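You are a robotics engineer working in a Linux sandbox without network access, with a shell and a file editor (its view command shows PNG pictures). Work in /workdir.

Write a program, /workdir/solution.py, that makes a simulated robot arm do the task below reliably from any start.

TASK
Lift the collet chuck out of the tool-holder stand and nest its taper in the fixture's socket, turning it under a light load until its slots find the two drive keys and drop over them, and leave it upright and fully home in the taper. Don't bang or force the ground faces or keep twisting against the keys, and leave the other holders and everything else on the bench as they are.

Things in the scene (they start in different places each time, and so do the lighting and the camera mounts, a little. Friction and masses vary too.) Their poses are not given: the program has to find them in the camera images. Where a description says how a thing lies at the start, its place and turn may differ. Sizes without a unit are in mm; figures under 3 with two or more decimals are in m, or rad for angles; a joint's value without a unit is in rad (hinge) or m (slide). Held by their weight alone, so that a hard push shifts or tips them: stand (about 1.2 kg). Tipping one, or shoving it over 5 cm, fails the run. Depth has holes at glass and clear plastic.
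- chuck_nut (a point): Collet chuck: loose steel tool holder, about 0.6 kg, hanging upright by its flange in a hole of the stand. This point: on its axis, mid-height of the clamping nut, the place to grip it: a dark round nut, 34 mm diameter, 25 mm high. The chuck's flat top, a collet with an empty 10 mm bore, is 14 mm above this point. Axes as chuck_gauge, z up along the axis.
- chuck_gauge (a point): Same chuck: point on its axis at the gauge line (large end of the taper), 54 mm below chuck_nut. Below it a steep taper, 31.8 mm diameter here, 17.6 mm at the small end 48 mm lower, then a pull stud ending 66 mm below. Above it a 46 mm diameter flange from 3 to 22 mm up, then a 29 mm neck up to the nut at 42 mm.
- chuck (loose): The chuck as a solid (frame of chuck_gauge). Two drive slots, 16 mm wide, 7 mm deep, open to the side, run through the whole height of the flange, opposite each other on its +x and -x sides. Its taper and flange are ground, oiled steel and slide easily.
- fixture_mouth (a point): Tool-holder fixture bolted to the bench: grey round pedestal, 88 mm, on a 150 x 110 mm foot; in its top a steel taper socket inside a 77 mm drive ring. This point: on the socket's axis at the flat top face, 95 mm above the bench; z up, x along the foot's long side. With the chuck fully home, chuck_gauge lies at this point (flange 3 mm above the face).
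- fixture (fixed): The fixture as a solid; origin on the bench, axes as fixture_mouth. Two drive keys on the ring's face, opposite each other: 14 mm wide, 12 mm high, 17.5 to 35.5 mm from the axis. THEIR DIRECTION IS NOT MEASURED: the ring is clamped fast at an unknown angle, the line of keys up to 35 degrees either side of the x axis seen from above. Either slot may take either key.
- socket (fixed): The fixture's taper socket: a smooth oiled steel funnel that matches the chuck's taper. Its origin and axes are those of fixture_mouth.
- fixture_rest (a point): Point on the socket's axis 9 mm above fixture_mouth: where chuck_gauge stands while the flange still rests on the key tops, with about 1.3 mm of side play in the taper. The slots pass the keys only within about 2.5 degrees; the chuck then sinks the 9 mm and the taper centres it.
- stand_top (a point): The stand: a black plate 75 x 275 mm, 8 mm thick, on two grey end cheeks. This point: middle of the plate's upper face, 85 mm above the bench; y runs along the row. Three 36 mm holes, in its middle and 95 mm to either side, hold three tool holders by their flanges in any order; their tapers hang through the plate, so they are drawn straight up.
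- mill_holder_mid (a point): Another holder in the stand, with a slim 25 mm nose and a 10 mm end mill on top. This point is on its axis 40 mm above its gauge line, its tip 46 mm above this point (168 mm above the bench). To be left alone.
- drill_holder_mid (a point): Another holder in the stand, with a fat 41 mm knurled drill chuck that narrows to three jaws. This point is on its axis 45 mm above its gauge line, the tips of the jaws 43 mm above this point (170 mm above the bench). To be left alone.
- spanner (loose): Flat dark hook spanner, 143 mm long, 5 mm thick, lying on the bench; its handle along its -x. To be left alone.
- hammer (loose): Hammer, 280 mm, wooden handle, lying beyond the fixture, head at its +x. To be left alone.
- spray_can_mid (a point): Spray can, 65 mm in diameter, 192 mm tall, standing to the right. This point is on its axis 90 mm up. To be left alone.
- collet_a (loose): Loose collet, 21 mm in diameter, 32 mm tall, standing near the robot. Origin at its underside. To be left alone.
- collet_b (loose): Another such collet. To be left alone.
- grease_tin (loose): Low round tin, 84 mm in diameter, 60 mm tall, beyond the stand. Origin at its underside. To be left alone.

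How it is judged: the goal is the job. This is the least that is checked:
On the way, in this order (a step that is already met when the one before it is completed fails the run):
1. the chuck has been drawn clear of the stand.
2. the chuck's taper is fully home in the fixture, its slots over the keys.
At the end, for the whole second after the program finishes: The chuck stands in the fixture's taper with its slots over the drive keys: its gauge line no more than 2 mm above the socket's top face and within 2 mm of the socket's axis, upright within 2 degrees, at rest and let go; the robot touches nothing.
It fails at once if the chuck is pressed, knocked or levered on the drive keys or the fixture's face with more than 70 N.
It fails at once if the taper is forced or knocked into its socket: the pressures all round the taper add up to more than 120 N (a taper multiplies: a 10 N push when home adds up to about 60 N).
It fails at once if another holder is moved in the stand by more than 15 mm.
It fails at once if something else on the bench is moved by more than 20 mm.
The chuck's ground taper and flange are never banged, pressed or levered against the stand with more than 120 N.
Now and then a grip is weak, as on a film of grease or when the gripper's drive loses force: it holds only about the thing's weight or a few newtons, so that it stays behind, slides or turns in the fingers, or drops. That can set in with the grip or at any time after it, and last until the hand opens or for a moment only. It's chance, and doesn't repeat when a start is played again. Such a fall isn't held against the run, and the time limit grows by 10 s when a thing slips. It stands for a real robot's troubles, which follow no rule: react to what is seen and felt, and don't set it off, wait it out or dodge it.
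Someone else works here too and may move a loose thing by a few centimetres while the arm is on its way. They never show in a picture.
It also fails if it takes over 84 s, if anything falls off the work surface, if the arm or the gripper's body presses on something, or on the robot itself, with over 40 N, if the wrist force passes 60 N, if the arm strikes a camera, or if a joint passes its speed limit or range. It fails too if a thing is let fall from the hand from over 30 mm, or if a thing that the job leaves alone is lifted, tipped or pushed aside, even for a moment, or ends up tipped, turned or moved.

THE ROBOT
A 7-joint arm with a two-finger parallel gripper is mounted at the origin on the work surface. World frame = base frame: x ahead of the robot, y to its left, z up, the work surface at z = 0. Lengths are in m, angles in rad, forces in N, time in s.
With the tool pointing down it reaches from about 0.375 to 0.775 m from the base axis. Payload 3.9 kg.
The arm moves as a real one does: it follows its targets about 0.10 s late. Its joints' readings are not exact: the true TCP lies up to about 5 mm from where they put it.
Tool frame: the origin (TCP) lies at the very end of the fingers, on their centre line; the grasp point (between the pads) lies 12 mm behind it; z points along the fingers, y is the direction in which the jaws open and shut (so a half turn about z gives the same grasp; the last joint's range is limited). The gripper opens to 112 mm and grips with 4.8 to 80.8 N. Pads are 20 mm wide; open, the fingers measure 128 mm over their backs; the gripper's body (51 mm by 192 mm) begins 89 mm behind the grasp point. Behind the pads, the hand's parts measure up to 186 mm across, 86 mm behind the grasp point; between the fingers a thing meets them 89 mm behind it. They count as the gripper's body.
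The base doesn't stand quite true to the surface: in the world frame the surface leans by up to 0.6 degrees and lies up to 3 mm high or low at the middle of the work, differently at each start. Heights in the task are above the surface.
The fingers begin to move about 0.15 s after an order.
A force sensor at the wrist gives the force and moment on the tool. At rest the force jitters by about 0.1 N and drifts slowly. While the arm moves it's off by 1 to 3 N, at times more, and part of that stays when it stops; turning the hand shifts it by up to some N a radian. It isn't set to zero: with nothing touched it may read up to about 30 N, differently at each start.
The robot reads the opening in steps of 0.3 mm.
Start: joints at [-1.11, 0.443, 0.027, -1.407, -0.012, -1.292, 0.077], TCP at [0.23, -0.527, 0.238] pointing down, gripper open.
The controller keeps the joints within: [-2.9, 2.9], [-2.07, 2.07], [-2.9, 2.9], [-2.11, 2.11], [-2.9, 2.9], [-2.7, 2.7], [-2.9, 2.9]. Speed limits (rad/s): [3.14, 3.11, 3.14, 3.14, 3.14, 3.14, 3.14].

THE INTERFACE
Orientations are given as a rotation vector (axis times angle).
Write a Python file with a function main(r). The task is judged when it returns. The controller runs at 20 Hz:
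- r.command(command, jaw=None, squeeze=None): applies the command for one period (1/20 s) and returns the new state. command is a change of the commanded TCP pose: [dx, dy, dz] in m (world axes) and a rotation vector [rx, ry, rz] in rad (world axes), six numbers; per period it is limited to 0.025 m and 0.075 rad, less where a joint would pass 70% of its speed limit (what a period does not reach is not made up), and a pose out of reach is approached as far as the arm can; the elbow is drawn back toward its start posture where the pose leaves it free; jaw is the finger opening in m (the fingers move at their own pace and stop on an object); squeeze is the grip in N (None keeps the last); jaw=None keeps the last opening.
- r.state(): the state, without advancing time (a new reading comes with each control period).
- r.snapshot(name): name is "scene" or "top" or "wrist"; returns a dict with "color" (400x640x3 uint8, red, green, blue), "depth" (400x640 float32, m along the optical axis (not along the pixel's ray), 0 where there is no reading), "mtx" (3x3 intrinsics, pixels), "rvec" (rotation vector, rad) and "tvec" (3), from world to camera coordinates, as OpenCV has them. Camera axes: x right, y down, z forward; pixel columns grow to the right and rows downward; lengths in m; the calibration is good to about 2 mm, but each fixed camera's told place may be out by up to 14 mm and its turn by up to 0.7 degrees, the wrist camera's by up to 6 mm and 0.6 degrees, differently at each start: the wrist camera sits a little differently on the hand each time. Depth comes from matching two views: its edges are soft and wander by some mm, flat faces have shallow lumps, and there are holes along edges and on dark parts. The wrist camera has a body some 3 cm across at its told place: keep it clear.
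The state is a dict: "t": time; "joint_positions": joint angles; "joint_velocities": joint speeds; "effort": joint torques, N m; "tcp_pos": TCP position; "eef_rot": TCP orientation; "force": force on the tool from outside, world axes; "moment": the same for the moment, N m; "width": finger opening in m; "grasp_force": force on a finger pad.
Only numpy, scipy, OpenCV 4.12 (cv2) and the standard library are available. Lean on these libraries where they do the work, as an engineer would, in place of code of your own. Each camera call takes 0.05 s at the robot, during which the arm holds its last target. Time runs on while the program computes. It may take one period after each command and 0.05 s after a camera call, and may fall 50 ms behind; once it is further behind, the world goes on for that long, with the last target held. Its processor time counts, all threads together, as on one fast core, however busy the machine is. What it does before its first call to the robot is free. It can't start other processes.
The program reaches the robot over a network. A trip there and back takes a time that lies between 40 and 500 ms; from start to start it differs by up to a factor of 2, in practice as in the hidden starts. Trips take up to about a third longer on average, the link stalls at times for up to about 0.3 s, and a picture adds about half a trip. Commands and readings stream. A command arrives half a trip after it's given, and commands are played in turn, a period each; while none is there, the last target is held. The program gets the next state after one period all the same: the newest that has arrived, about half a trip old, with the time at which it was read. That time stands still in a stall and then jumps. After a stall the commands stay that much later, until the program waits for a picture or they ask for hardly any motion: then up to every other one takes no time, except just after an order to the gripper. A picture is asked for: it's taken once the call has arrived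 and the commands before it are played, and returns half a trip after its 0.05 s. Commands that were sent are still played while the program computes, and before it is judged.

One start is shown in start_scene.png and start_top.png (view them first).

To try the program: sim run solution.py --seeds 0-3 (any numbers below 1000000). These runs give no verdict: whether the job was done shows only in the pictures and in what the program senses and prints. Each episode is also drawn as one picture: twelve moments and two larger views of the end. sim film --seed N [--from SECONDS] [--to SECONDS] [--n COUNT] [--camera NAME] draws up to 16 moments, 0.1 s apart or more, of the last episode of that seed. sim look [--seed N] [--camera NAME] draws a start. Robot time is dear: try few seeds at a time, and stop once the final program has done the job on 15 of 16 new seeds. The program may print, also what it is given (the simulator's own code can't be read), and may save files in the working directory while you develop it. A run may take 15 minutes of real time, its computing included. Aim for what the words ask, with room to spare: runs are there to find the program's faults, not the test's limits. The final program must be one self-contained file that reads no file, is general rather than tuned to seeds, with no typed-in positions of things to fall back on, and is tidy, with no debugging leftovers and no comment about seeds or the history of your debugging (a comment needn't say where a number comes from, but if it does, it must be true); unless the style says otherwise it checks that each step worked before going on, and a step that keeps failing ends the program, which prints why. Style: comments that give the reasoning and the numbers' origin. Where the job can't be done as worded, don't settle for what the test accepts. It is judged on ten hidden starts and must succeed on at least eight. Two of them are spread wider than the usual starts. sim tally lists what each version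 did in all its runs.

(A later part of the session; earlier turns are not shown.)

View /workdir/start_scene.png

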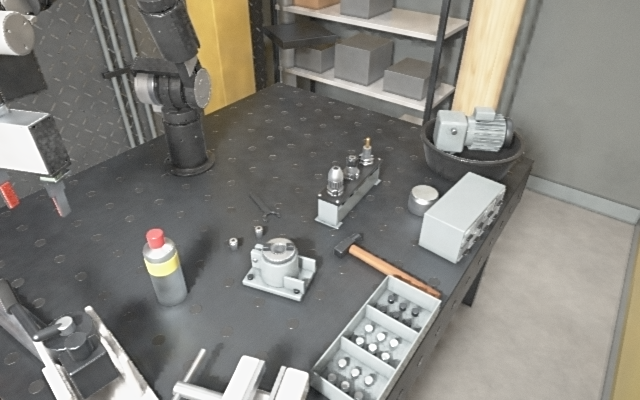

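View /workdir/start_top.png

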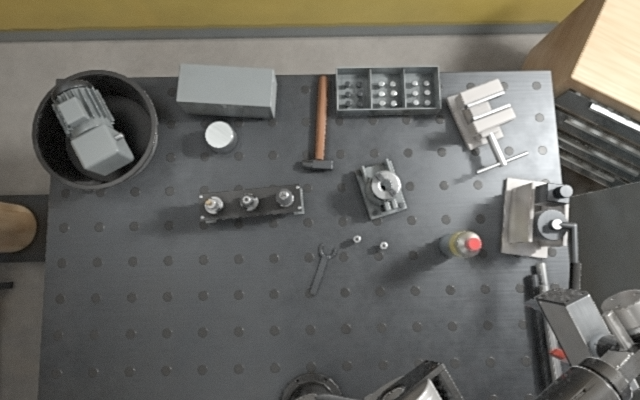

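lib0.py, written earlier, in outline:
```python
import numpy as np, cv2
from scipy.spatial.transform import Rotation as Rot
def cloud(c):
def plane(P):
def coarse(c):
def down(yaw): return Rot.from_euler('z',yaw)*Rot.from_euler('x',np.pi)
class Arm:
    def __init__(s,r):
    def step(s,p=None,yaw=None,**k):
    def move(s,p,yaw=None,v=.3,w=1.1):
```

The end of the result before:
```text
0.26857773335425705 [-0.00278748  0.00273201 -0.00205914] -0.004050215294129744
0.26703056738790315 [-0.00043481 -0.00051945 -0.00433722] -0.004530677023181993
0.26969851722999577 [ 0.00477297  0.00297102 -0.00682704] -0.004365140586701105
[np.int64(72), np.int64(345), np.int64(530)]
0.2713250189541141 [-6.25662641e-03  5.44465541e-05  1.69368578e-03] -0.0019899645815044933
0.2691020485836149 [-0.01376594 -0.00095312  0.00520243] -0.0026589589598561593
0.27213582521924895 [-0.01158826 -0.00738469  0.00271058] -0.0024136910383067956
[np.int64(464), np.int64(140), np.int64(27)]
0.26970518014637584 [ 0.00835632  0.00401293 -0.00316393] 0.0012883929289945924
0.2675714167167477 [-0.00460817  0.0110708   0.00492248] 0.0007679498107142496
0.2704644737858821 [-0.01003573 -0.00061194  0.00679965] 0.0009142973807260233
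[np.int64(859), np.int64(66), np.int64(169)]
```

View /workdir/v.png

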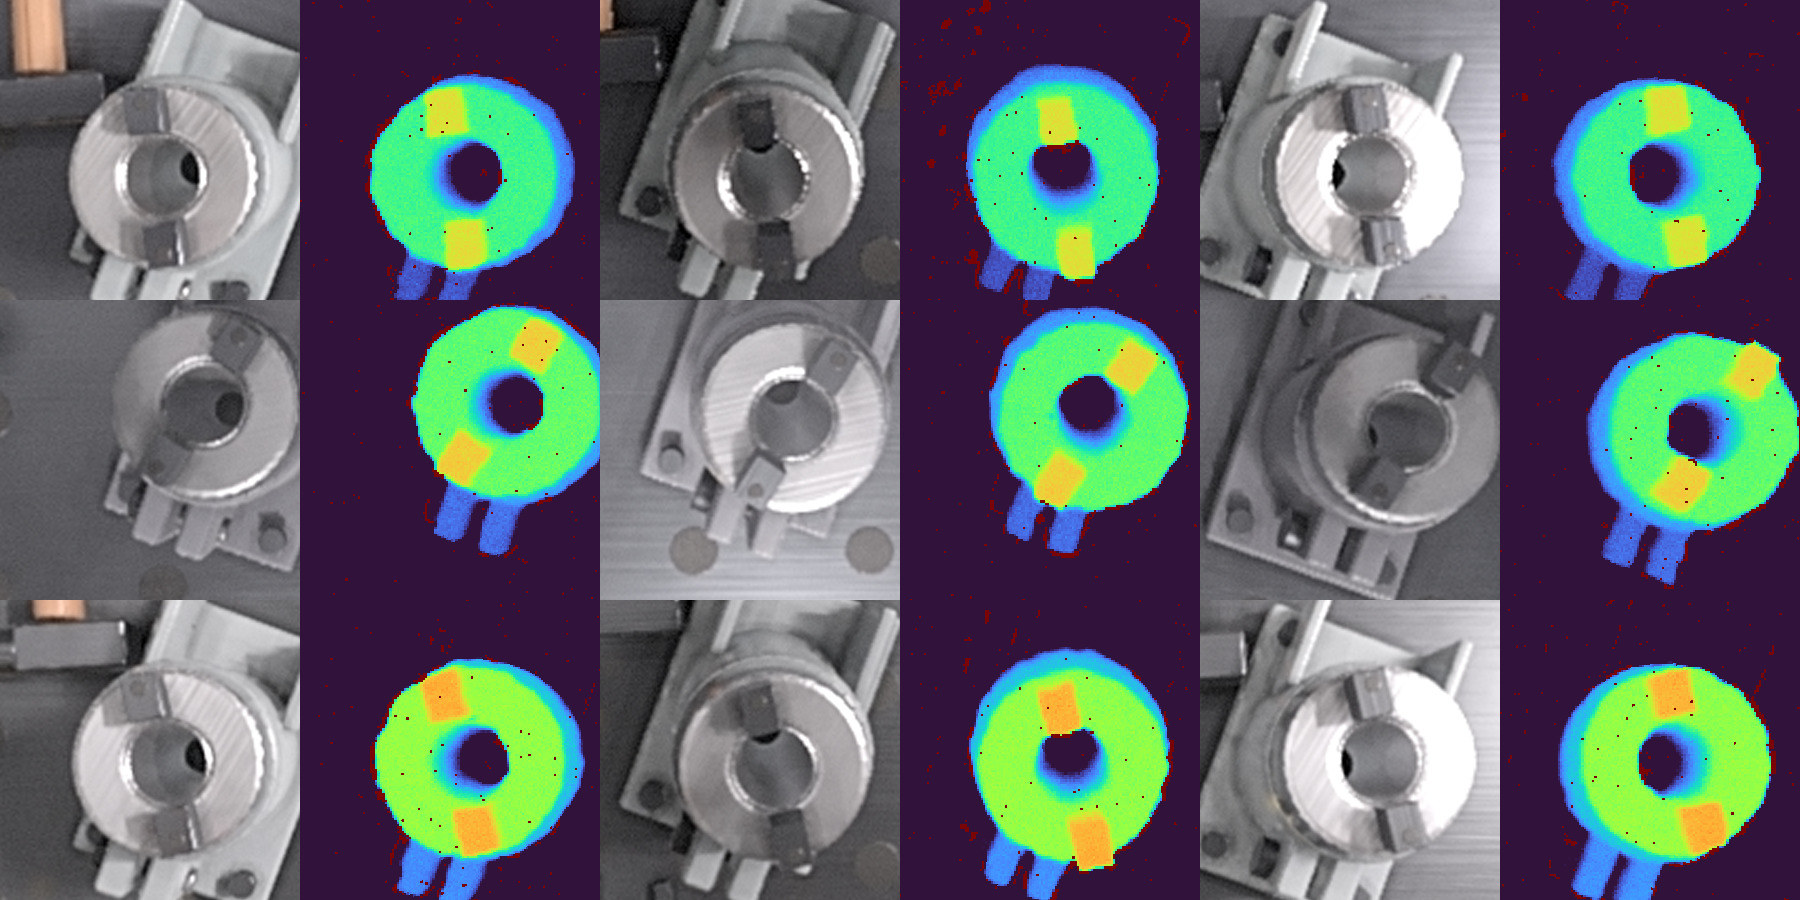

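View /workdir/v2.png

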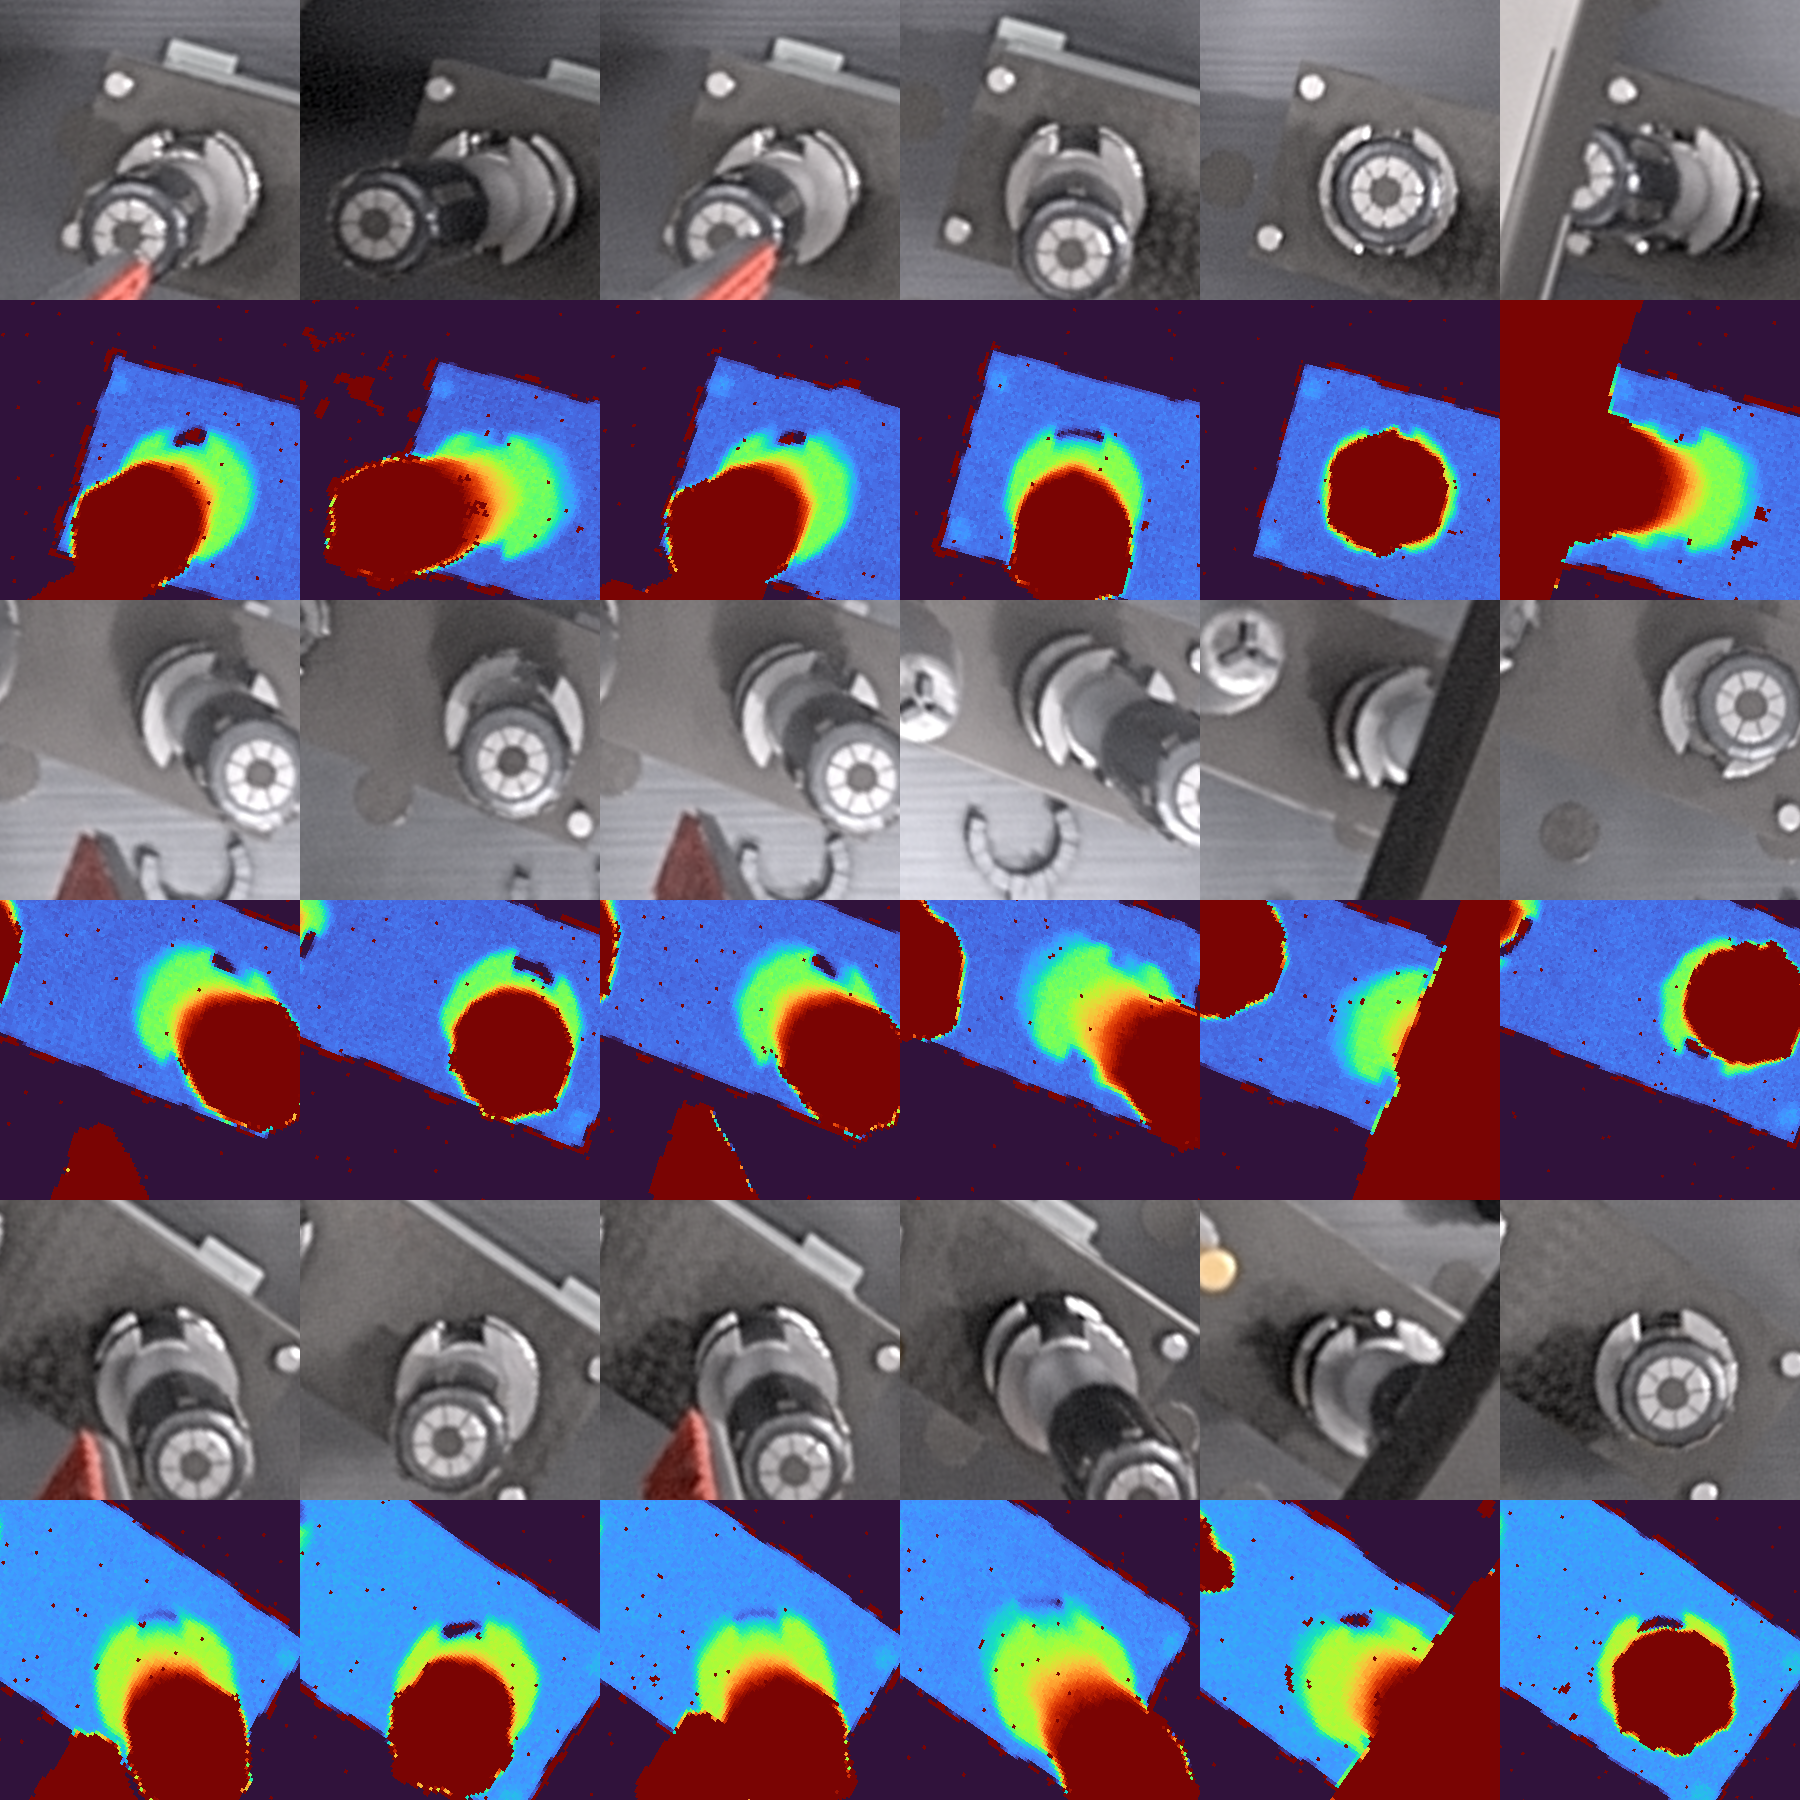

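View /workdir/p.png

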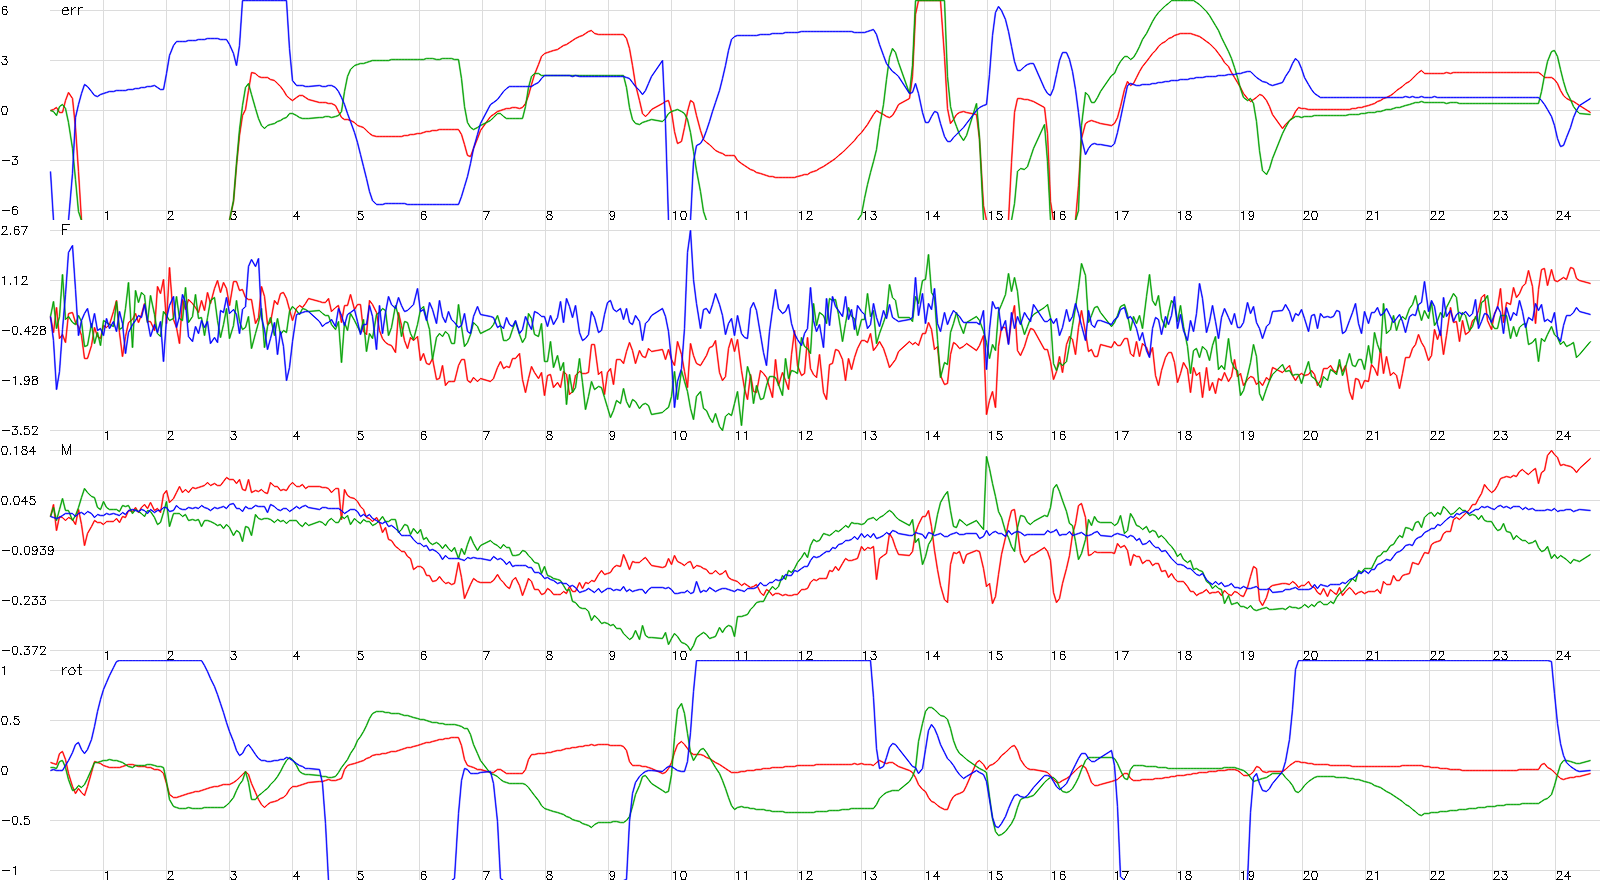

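```bash
cd /workdir; cat > v2.py <<'E'
import pickle,glob,numpy as np,cv2
from lib0 import *
fs=sorted(glob.glob('d/c1_*'))
CAM=np.array([.0793,-.00872,-.19025]);RC=np.array([[0,-.9673,-.25362],[1,0,0],[0,-.25362,.9673]])
def tool(c):
    K=c['mtx'];d=c['depth'];v,u=np.mgrid[:400,:640]
    return np.dstack([(u-K[0,2])/K[0,0]*d,(v-K[1,2])/K[1,1]*d,d])@RC.T+CAM
def keys(c,F):
    P=cloud(c);P=P[(np.linalg.norm(P[:,:2]-F,axis=1)<.07)&(P[:,2]<.12)&(P[:,2]>.08)];z=np.median(P[:,2])
    Kk=P[P[:,2]>z+.009][:,:2];m=Kk.mean(0);u=np.linalg.svd(Kk-m,full_matrices=False)[2][0];s=(Kk-m)@u>0
    a,b=Kk[s].mean(0),Kk[~s].mean(0);return np.r_[(a+b)/2,z]*1000,np.degrees(np.arctan2(*(a-b)[::-1]))%180,np.linalg.norm(a-b)
rows=[]
for f in fs:
    o=pickle.load(open(f,'rb'));print(f)
    r=[keys(c,o['fx'][1]) for c in o['fv']]
    for x in r:print(x)
    m=(r[0][0]+r[2][0])/2;d=(r[2][0]-r[0][0])/2;print('tool-frame err from +-90',d[1],d[0],'from 0',(r[1][0]-m)[:2]*[1,-1])
    for c in o['fv']+o['sv'][:1]:
        P=tool(c)[c['depth']>0]*1000;s=''
        for sg in(-1,1):
            Q=P[(abs(P[:,0])<25)&(abs(P[:,1]*sg-60)<20)&(P[:,2]>-40)&(P[:,2]<12)]
            q=Q[(Q[:,2]>-30)&(Q[:,2]<-8)]
            s+=' | x %.1f %.1f y %.1f %.1f z %.1f'%(*np.percentile(q[:,0],[3,97]),*np.percentile(q[:,1]*sg,[20,97]),np.percentile(Q[:,2],99))
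        print(s)
    c=o['fv'][0];P=tool(c)[c['depth']>0]*1000
    ims=[cv2.resize(c['color'][215:315,190:490,::-1],None,fx=3,fy=3,interpolation=cv2.INTER_CUBIC)]
    P=P[(P[:,2]>-60)&(P[:,2]<12)]
    im=np.zeros((300,900,3),'u1')
    for p in P:
        cv2.circle(im,(int(p[1]*3.5+300),int(p[2]*3.5+240)),0,(255,255,255));cv2.circle(im,(int(p[0]*3.5+(680 if p[1]<0 else 820)),int(p[2]*3.5+240)),0,(0,255,255))
    cv2.line(im,(0,240),(900,240),(0,0,255));[cv2.line(im,(x,0),(x,300),(0,0,255)) for x in(104,496,680,820)]
    rows.append(np.hstack(ims+[im]))
cv2.imwrite('v.png',np.vstack(rows))
E
python3 v2.py
```

View /workdir/v.png

```text
d/c1_58485.pkl
(array([ 582.49965089, -127.35524426,   90.66962866]), np.float64(8.019864749957842), np.float64(0.054280119997098114))
(array([ 579.78738958, -129.81462889,   90.4270027 ]), np.float64(9.47227404096273), np.float64(0.05180795447285427))
(array([ 582.17039813, -132.75800637,   90.42594313]), np.float64(8.296626045889269), np.float64(0.05308264366446105))
tool-frame err from +-90 -2.701381051556041 -0.1646263827360599 from 0 [-2.54763492 -0.24199643]
 | x -13.0 7.1 y 56.1 65.9 z 6.1 | x -14.1 6.7 y 55.7 65.8 z 6.6
 | x -13.2 7.1 y 55.9 65.5 z 6.9 | x -14.7 6.7 y 55.7 63.7 z 7.7
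 | x -14.3 7.0 y 56.1 66.6 z 8.8 | x -14.1 6.8 y 55.7 66.4 z 7.4
 | x -11.3 7.2 y 55.9 65.8 z 8.3 | x -12.4 6.6 y 55.7 66.0 z 5.1
d/c1_58512.pkl
(array([ 605.20491266, -248.43204227,   92.69633726]), np.float64(147.64282784810848), np.float64(0.05396367514265552))
(array([ 599.1616458 , -244.49966519,   92.37539384]), np.float64(146.6170195075559), np.float64(0.05244976275543831))
(array([ 595.25997148, -250.73141909,   92.39357538]), np.float64(148.95059635461493), np.float64(0.05302042981607673))
tool-frame err from +-90 -1.1496884121134627 -4.972470591394597 from 0 [-1.07079627 -5.08206549]
 | x -13.2 8.5 y 61.4 70.9 z 6.7 | x -11.9 8.9 y 51.1 60.8 z 5.4
 | x -10.7 8.5 y 61.2 70.9 z 5.8 | x -10.7 8.6 y 51.1 59.9 z 5.8
 | x -12.9 8.5 y 61.3 69.7 z 6.5 | x -12.1 8.9 y 51.0 63.5 z 6.0
 | x -10.8 8.7 y 61.4 71.7 z 1.1 | x -10.4 8.9 y 50.9 65.4 z 3.0
d/c1_65935.pkl
(array([ 589.52441228, -135.08414543,   95.80711727]), np.float64(12.70256834048884), np.float64(0.05410658363100801))
(array([ 587.77223558, -136.77560267,   95.63762482]), np.float64(15.391057845513814), np.float64(0.05167177310144026))
(array([ 589.48231748, -139.01925194,   95.66855992]), np.float64(12.977916359244517), np.float64(0.053705660478878745))
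tool-frame err from +-90 -1.9675532510680398 -0.021047400034774455 from 0 [-1.7311293  -0.27609601]
 | x -11.6 7.3 y 55.4 65.7 z 4.0 | x -13.3 8.6 y 56.5 67.2 z 4.3
 | x -12.8 7.4 y 55.5 65.0 z 6.3 | x -12.5 8.4 y 56.5 69.3 z 5.4
 | x -11.3 7.4 y 55.4 66.2 z 7.9 | x -13.4 8.4 y 56.6 66.7 z 5.0
 | x -12.2 7.5 y 55.5 64.8 z 5.9 | x -11.4 8.5 y 56.7 67.5 z 4.1
```

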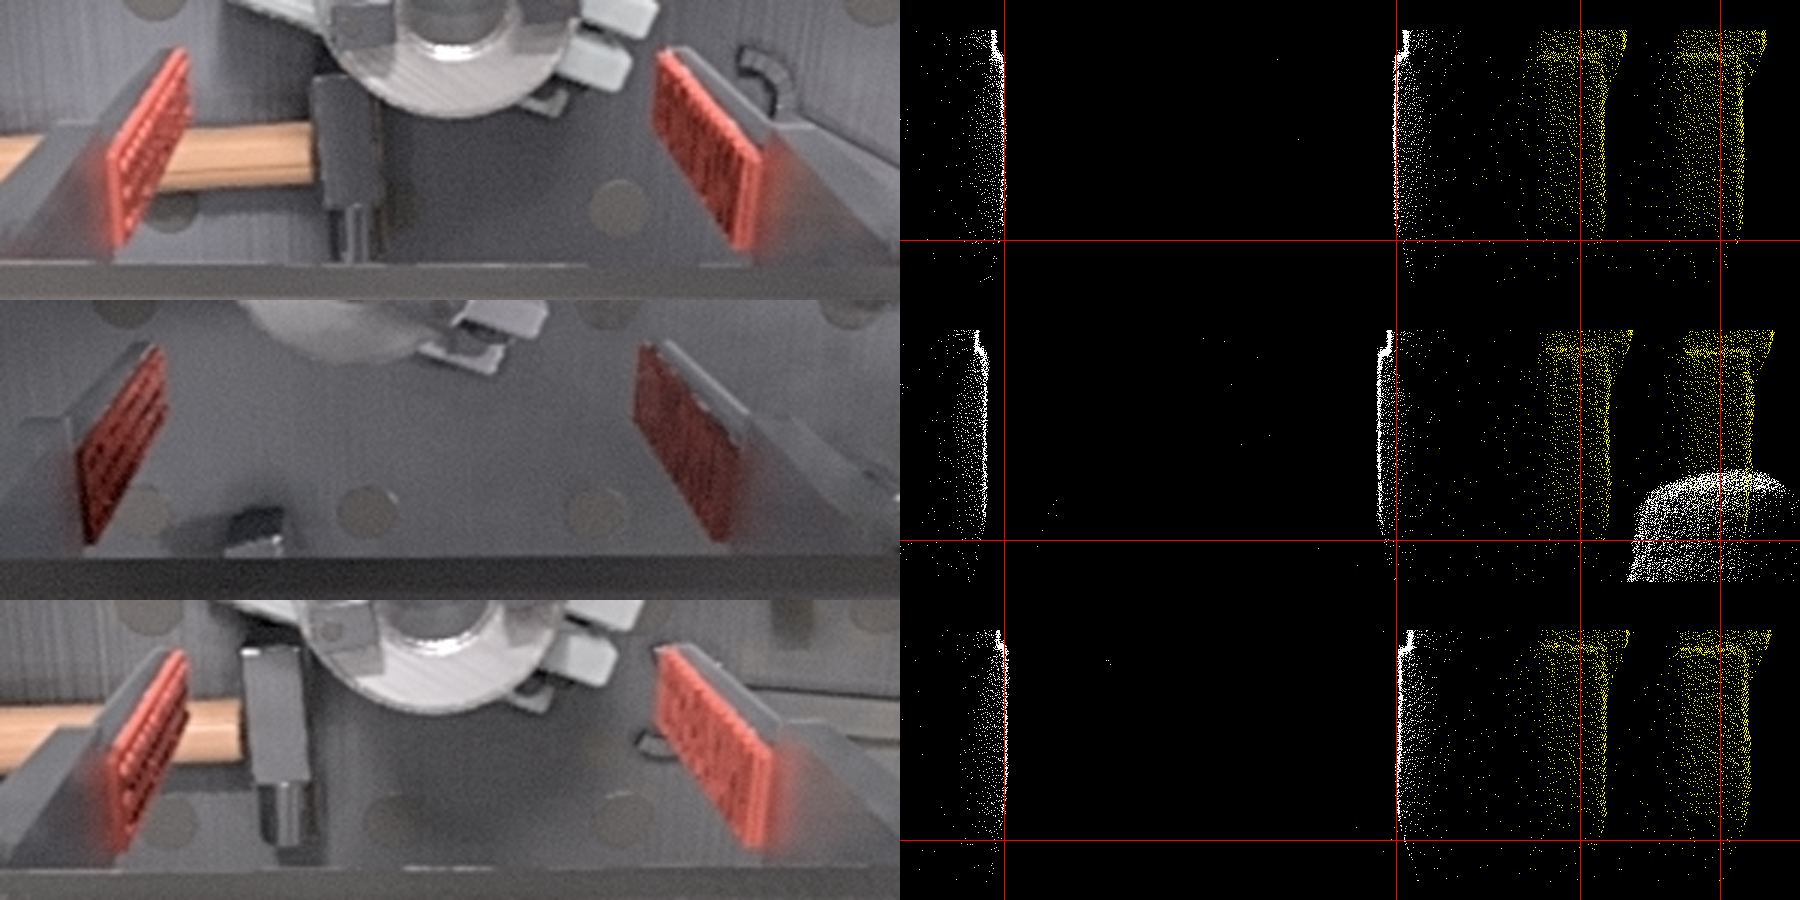

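```bash
cd /workdir; cat > per.py <<'E'
import numpy as np, cv2
from scipy.spatial.transform import Rotation as Rot
from scipy import ndimage, optimize
MM=1e-3
def unit(a): return np.array([np.cos(a),np.sin(a)])
def camera_points(shot):
    K,d=shot['mtx'],shot['depth']
    v,u=np.indices(d.shape,dtype=np.float32)
    return np.dstack([(u-K[0,2])/K[0,0]*d,(v-K[1,2])/K[1,1]*d,d])
def fit_bench(P):
    P=P[np.abs(P[:,2])<.04]
    A=np.c_[P[:,:2],np.ones(len(P))]
    k=np.array([0,0,np.median(P[:,2])])
    for tol in(.02,.01,.005,.003):
        m=np.abs(P[:,2]-A@k)<tol;k=np.linalg.lstsq(A[m],P[m,2],rcond=None)[0]
    return k
class Mount:
    def __init__(s,shot,state):
        Rc=Rot.from_rotvec(shot['rvec']).as_matrix();Rt=Rot.from_rotvec(state['eef_rot']).as_matrix()
        s.R=Rt.T@Rc.T;s.told=Rt.T@(-Rc.T@shot['tvec']-state['tcp_pos'])
        P=camera_points(shot)[shot['depth']>0]@s.R.T+s.told
        P=P[(np.abs(P[:,0])<.025)&(P[:,2]>-.035)&(P[:,2]<-.008)]
        edge,face=[],[]
        for side in(-1,1):
            Q=P[np.abs(P[:,1]*side-.06)<.02]
            edge.append(np.percentile(Q[:,0],97));face.append(side*np.percentile(Q[:,1]*side,20))
        s.err=np.array([np.mean(edge)-.0097,np.mean(face),0]);s.pos=s.told-s.err
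class View:
    def __init__(s,shot,mount):
        Rc=Rot.from_rotvec(shot['rvec']).as_matrix().T
        s.Rt=Rc@mount.R.T;s.tcp=-Rc@shot['tvec']-s.Rt@mount.told
        eye=s.tcp+s.Rt@mount.pos
        C=camera_points(shot);s.valid=shot['depth']>0
        k=fit_bench(C[::5,::5][s.valid[::5,::5]]@Rc.T+eye)
        level=Rot.from_rotvec([-k[1],k[0],0]).as_matrix()
        s.R=level@Rc;s.eye=s.tcp+level@(eye-s.tcp);s.K=shot['mtx']
        s.bench=k@[*s.tcp[:2],1]
        s.xyz=C@s.R.T+s.eye
        s.gray=cv2.cvtColor(shot['color'],cv2.COLOR_RGB2GRAY).astype('f4')
        s.z=np.where(s.valid,s.xyz[...,2],np.nan).astype('f4');s.P=s.xyz[s.valid]
    def sample(s,img,xy,z,order=1):
        p=(np.concatenate([xy,np.full(xy.shape[:-1]+(1,),z)],-1)-s.eye)@s.R@s.K.T
        return ndimage.map_coordinates(img,[p[...,1]/p[...,2],p[...,0]/p[...,2]],order=order,mode='nearest')
def find_top(v):
    h=v.z-v.bench
    n,lab=cv2.connectedComponents(((h>.125)&(h<.180)).astype('u1'))
    best=None
    for i in np.flatnonzero(np.bincount(lab.ravel())>250)[1:]:
        Q=v.xyz[lab==i];top=np.percentile(Q[:,2],90);T=Q[Q[:,2]>top-.003]
        c=T[:,:2].mean(0);rad=np.sqrt(2*np.mean(np.sum((T[:,:2]-c)**2,1)))
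        cost=abs(top-v.bench-.150)+abs(rad-.016)
        if best is None or cost<best[0]:best=cost,np.r_[c,np.median(T[:,2])],rad,top-v.bench
    return best
def refine_top(v,c):
    a=np.linspace(0,2*np.pi,48,endpoint=False);ring=np.arange(3,13.1,.5)[:,None,None]*MM*unit(a).T
    def cost(d): return -np.sum(np.diff(v.sample(v.gray,c[:2]+d*MM+ring,c[2]).mean(1))**2)
    d=optimize.brute(cost,[slice(-2,2.1,1)]*2,finish=None)
    d=optimize.minimize(cost,d,method='Nelder-Mead',options=dict(initial_simplex=d+[[0,0],[.5,0],[0,.5]],xatol=.03,fatol=1e9)).x
    return c+np.r_[d*MM,0]
def slots(v,top):
    z=top[2]-.046;a=np.radians(np.arange(0,360,1.));U=unit(a).T;V=unit(a+np.pi/2).T
    h=v.sample(v.z,top[:2]+np.arange(18,21.6,.5)[:,None,None]*MM*U,z,0)-z
    ev=(h<-.004).mean(0)-(np.abs(h)<.003).mean(0)
    inside=ndimage.uniform_filter1d(ev,47,mode='wrap');sc=(inside[:180]+inside[180:])
    seen=ndimage.uniform_filter1d(np.abs(ev),47,mode='wrap')
    i0=np.argmax(sc)
    # colour
    a=np.radians(i0+np.arange(-20,20.1,.25));U=unit(a).T[:,None];V=unit(a+np.pi/2).T[:,None];x=np.arange(17,20.6,.5)[None,:,None]*MM
    tot=0;each=[]
    for sx in(1,-1):
        for sy in(1,-1):
            p=lambda y:top[:2]+sx*x*U+sy*y*MM*V
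            vis=~(v.sample(v.z,p(8),z,0)>z+.006)
            e=((v.sample(v.gray,p(8.8),z)-v.sample(v.gray,p(7.2),z))*vis).mean(1);tot=tot+e;each.append((round(np.degrees(a[np.argmax(e)])%180,1),int(e.max())))
    return i0,round(sc.max(),2),np.degrees(a[np.argmax(tot)])%180,each
E
cat > v3.py <<'E'
import pickle,glob
from per import *
import time
for f in sorted(glob.glob('d/c1_*')):
    o=pickle.load(open(f,'rb'));c=o['fv'][0];m=Mount(c,c['s']);print(f,m.err)
    for c in o['sv']:
        t=time.time();v=View(c,m);b=find_top(v);top=refine_top(v,b[1])
        print(np.round([b[0]*1e3,b[2]*1e3,b[3]*1e3],1),(b[1]*1e3).round(1),(top*1e3).round(1),'camdir %d'%np.degrees(np.arctan2(*(v.eye-top)[1::-1])),str(slots(v,top)).replace('np.float64',''),round(time.time()-t,2))
E
python3 v3.py
```

```text
d/c1_58485.pkl [-0.00282402 -0.00031162  0.        ]
[  2.5  14.  150.6] [598.9 318.9 147.6] [596.4 320.2 147.6] camdir -53 (np.int64(174), (0.73), (175.75), [((176.2), 23), ((154.0), 0), ((177.2), 82), ((174.8), 71)]) 0.05
[  1.4  14.8 150.2] [597.  317.7 146.8] [596.3 320.6 146.8] camdir -76 (np.int64(177), (1.34), (174.25), [((174.8), 50), ((9.8), 7), ((178.0), 55), ((174.0), 91)]) 0.05
[  2.7  14.1 150.8] [601.2 319.9 147.7] [603.2 319.9 147.7] camdir -57 (np.int64(0), (1.0), (165.25), [((11.2), 5), ((165.5), 49), ((8.2), 0), ((3.7), 18)]) 0.04
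[  1.3  14.9 149.8] [597.6 320.8 147.7] [596.  320.4 147.7] camdir -2 (np.int64(176), (0.99), (175.0), [((156.0), 0), ((156.0), 0), ((178.0), 84), ((173.8), 104)]) 0.04
[  1.1  15.2 150.3] [597.5 320.  147.1] [597.7 319.7 147.1] camdir -35 (np.int64(178), (0.44), (174.25), [((174.2), 31), ((0.0), 43), ((177.2), 63), ((173.8), 154)]) 0.03
[  4.   12.1 149.9] [595.2 312.9 147.2] [596.5 315.  147.2] camdir -99 (np.int64(178), (1.08), (17.25), [((18.0), 9), ((176.8), 24), ((18.0), 54), ((175.3), 51)]) 0.04
d/c1_58512.pkl [-0.00097844 -0.00533221  0.        ]
[  1.6  14.9 150.5] [560.6  37.8 146.8] [558.9  36.1 146.8] camdir 42 (np.int64(158), (1.15), (155.75), [((138.0), 0), ((154.8), 76), ((156.5), 101), ((155.8), 57)]) 0.04
[  1.8  14.9 150.7] [559.5  36.6 147.4] [558.2  36.6 147.4] camdir -1 (np.int64(156), (0.92), (155.5), [((150.2), 4), ((136.5), 2), ((155.8), 97), ((154.5), 33)]) 0.04
[  1.8  14.8 150.6] [560.4  37.6 146.9] [558.7  36.1 146.9] camdir 41 (np.int64(158), (1.02), (155.5), [((140.8), 3), ((154.2), 78), ((156.2), 99), ((155.5), 51)]) 0.03
[  2.2  14.4 150.6] [561.5  38.8 146.4] [559.   35.4 146.4] camdir 53 (np.int64(158), (1.22), (154.25), [((153.0), 28), ((153.8), 82), ((157.0), 97), ((155.8), 52)]) 0.03
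[ 21.   11.4 166.4] [594.1 126.1 162.7] [593.7 124.6 162.7] camdir 81 (np.int64(159), (0.14), (170.0), [((156.2), 2), ((170.5), 21), ((139.0), 0), ((163.2), 9)]) 0.03
[  1.8  15.  150.8] [560.2  37.8 147.2] [560.   37.4 147.2] camdir 92 (np.int64(152), (0.84), (154.5), [((154.5), 76), ((154.5), 100), ((132.0), 0), ((155.0), 27)]) 0.03
d/c1_65935.pkl [-0.00176836  0.000453    0.        ]
[  1.7  14.7 150.4] [595.6  91.4 151.9] [593.2  90.4 151.9] camdir 20 (np.int64(7), (0.51), (5.25), [((4.0), 98), ((8.0), 76), ((175.2), 0), ((167.0), 0)]) 0.04
[  2.1  14.6 150.7] [594.7  90.6 151.8] [592.8  90.9 151.8] camdir -19 (np.int64(5), (0.9), (5.5), [((3.5), 97), ((7.5), 109), ((165.0), 0), ((25.0), 8)]) 0.03
[  1.4  15.2 150.6] [595.6  92.1 151.9] [593.2  90.5 151.9] camdir 18 (np.int64(7), (0.36), (5.75), [((4.8), 92), ((8.0), 70), ((177.5), 3), ((19.5), 0)]) 0.03
[  1.7  14.6 150.2] [597.   92.4 152.1] [593.4  90.3 152.1] camdir 33 (np.int64(7), (0.01), (6.000000000000001), [((4.2), 96), ((7.8), 81), ((167.0), 2), ((167.0), 0)]) 0.03
[ 20.6  11.6 166.2] [701.7 247.  167.5] [701.8 245.7 167.5] camdir 175 (np.int64(87), (0.3), (96.75), [((67.0), 0), ((67.0), 0), ((96.8), 40), ((75.5), 10)]) 0.03
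[  1.8  14.8 150.6] [595.3  91.1 152.1] [594.7  91.3 152.1] camdir 23 (np.int64(5), (0.76), (4.25), [((3.5), 176), ((8.5), 101), ((177.2), 4), ((165.0), 0)]) 0.03
```

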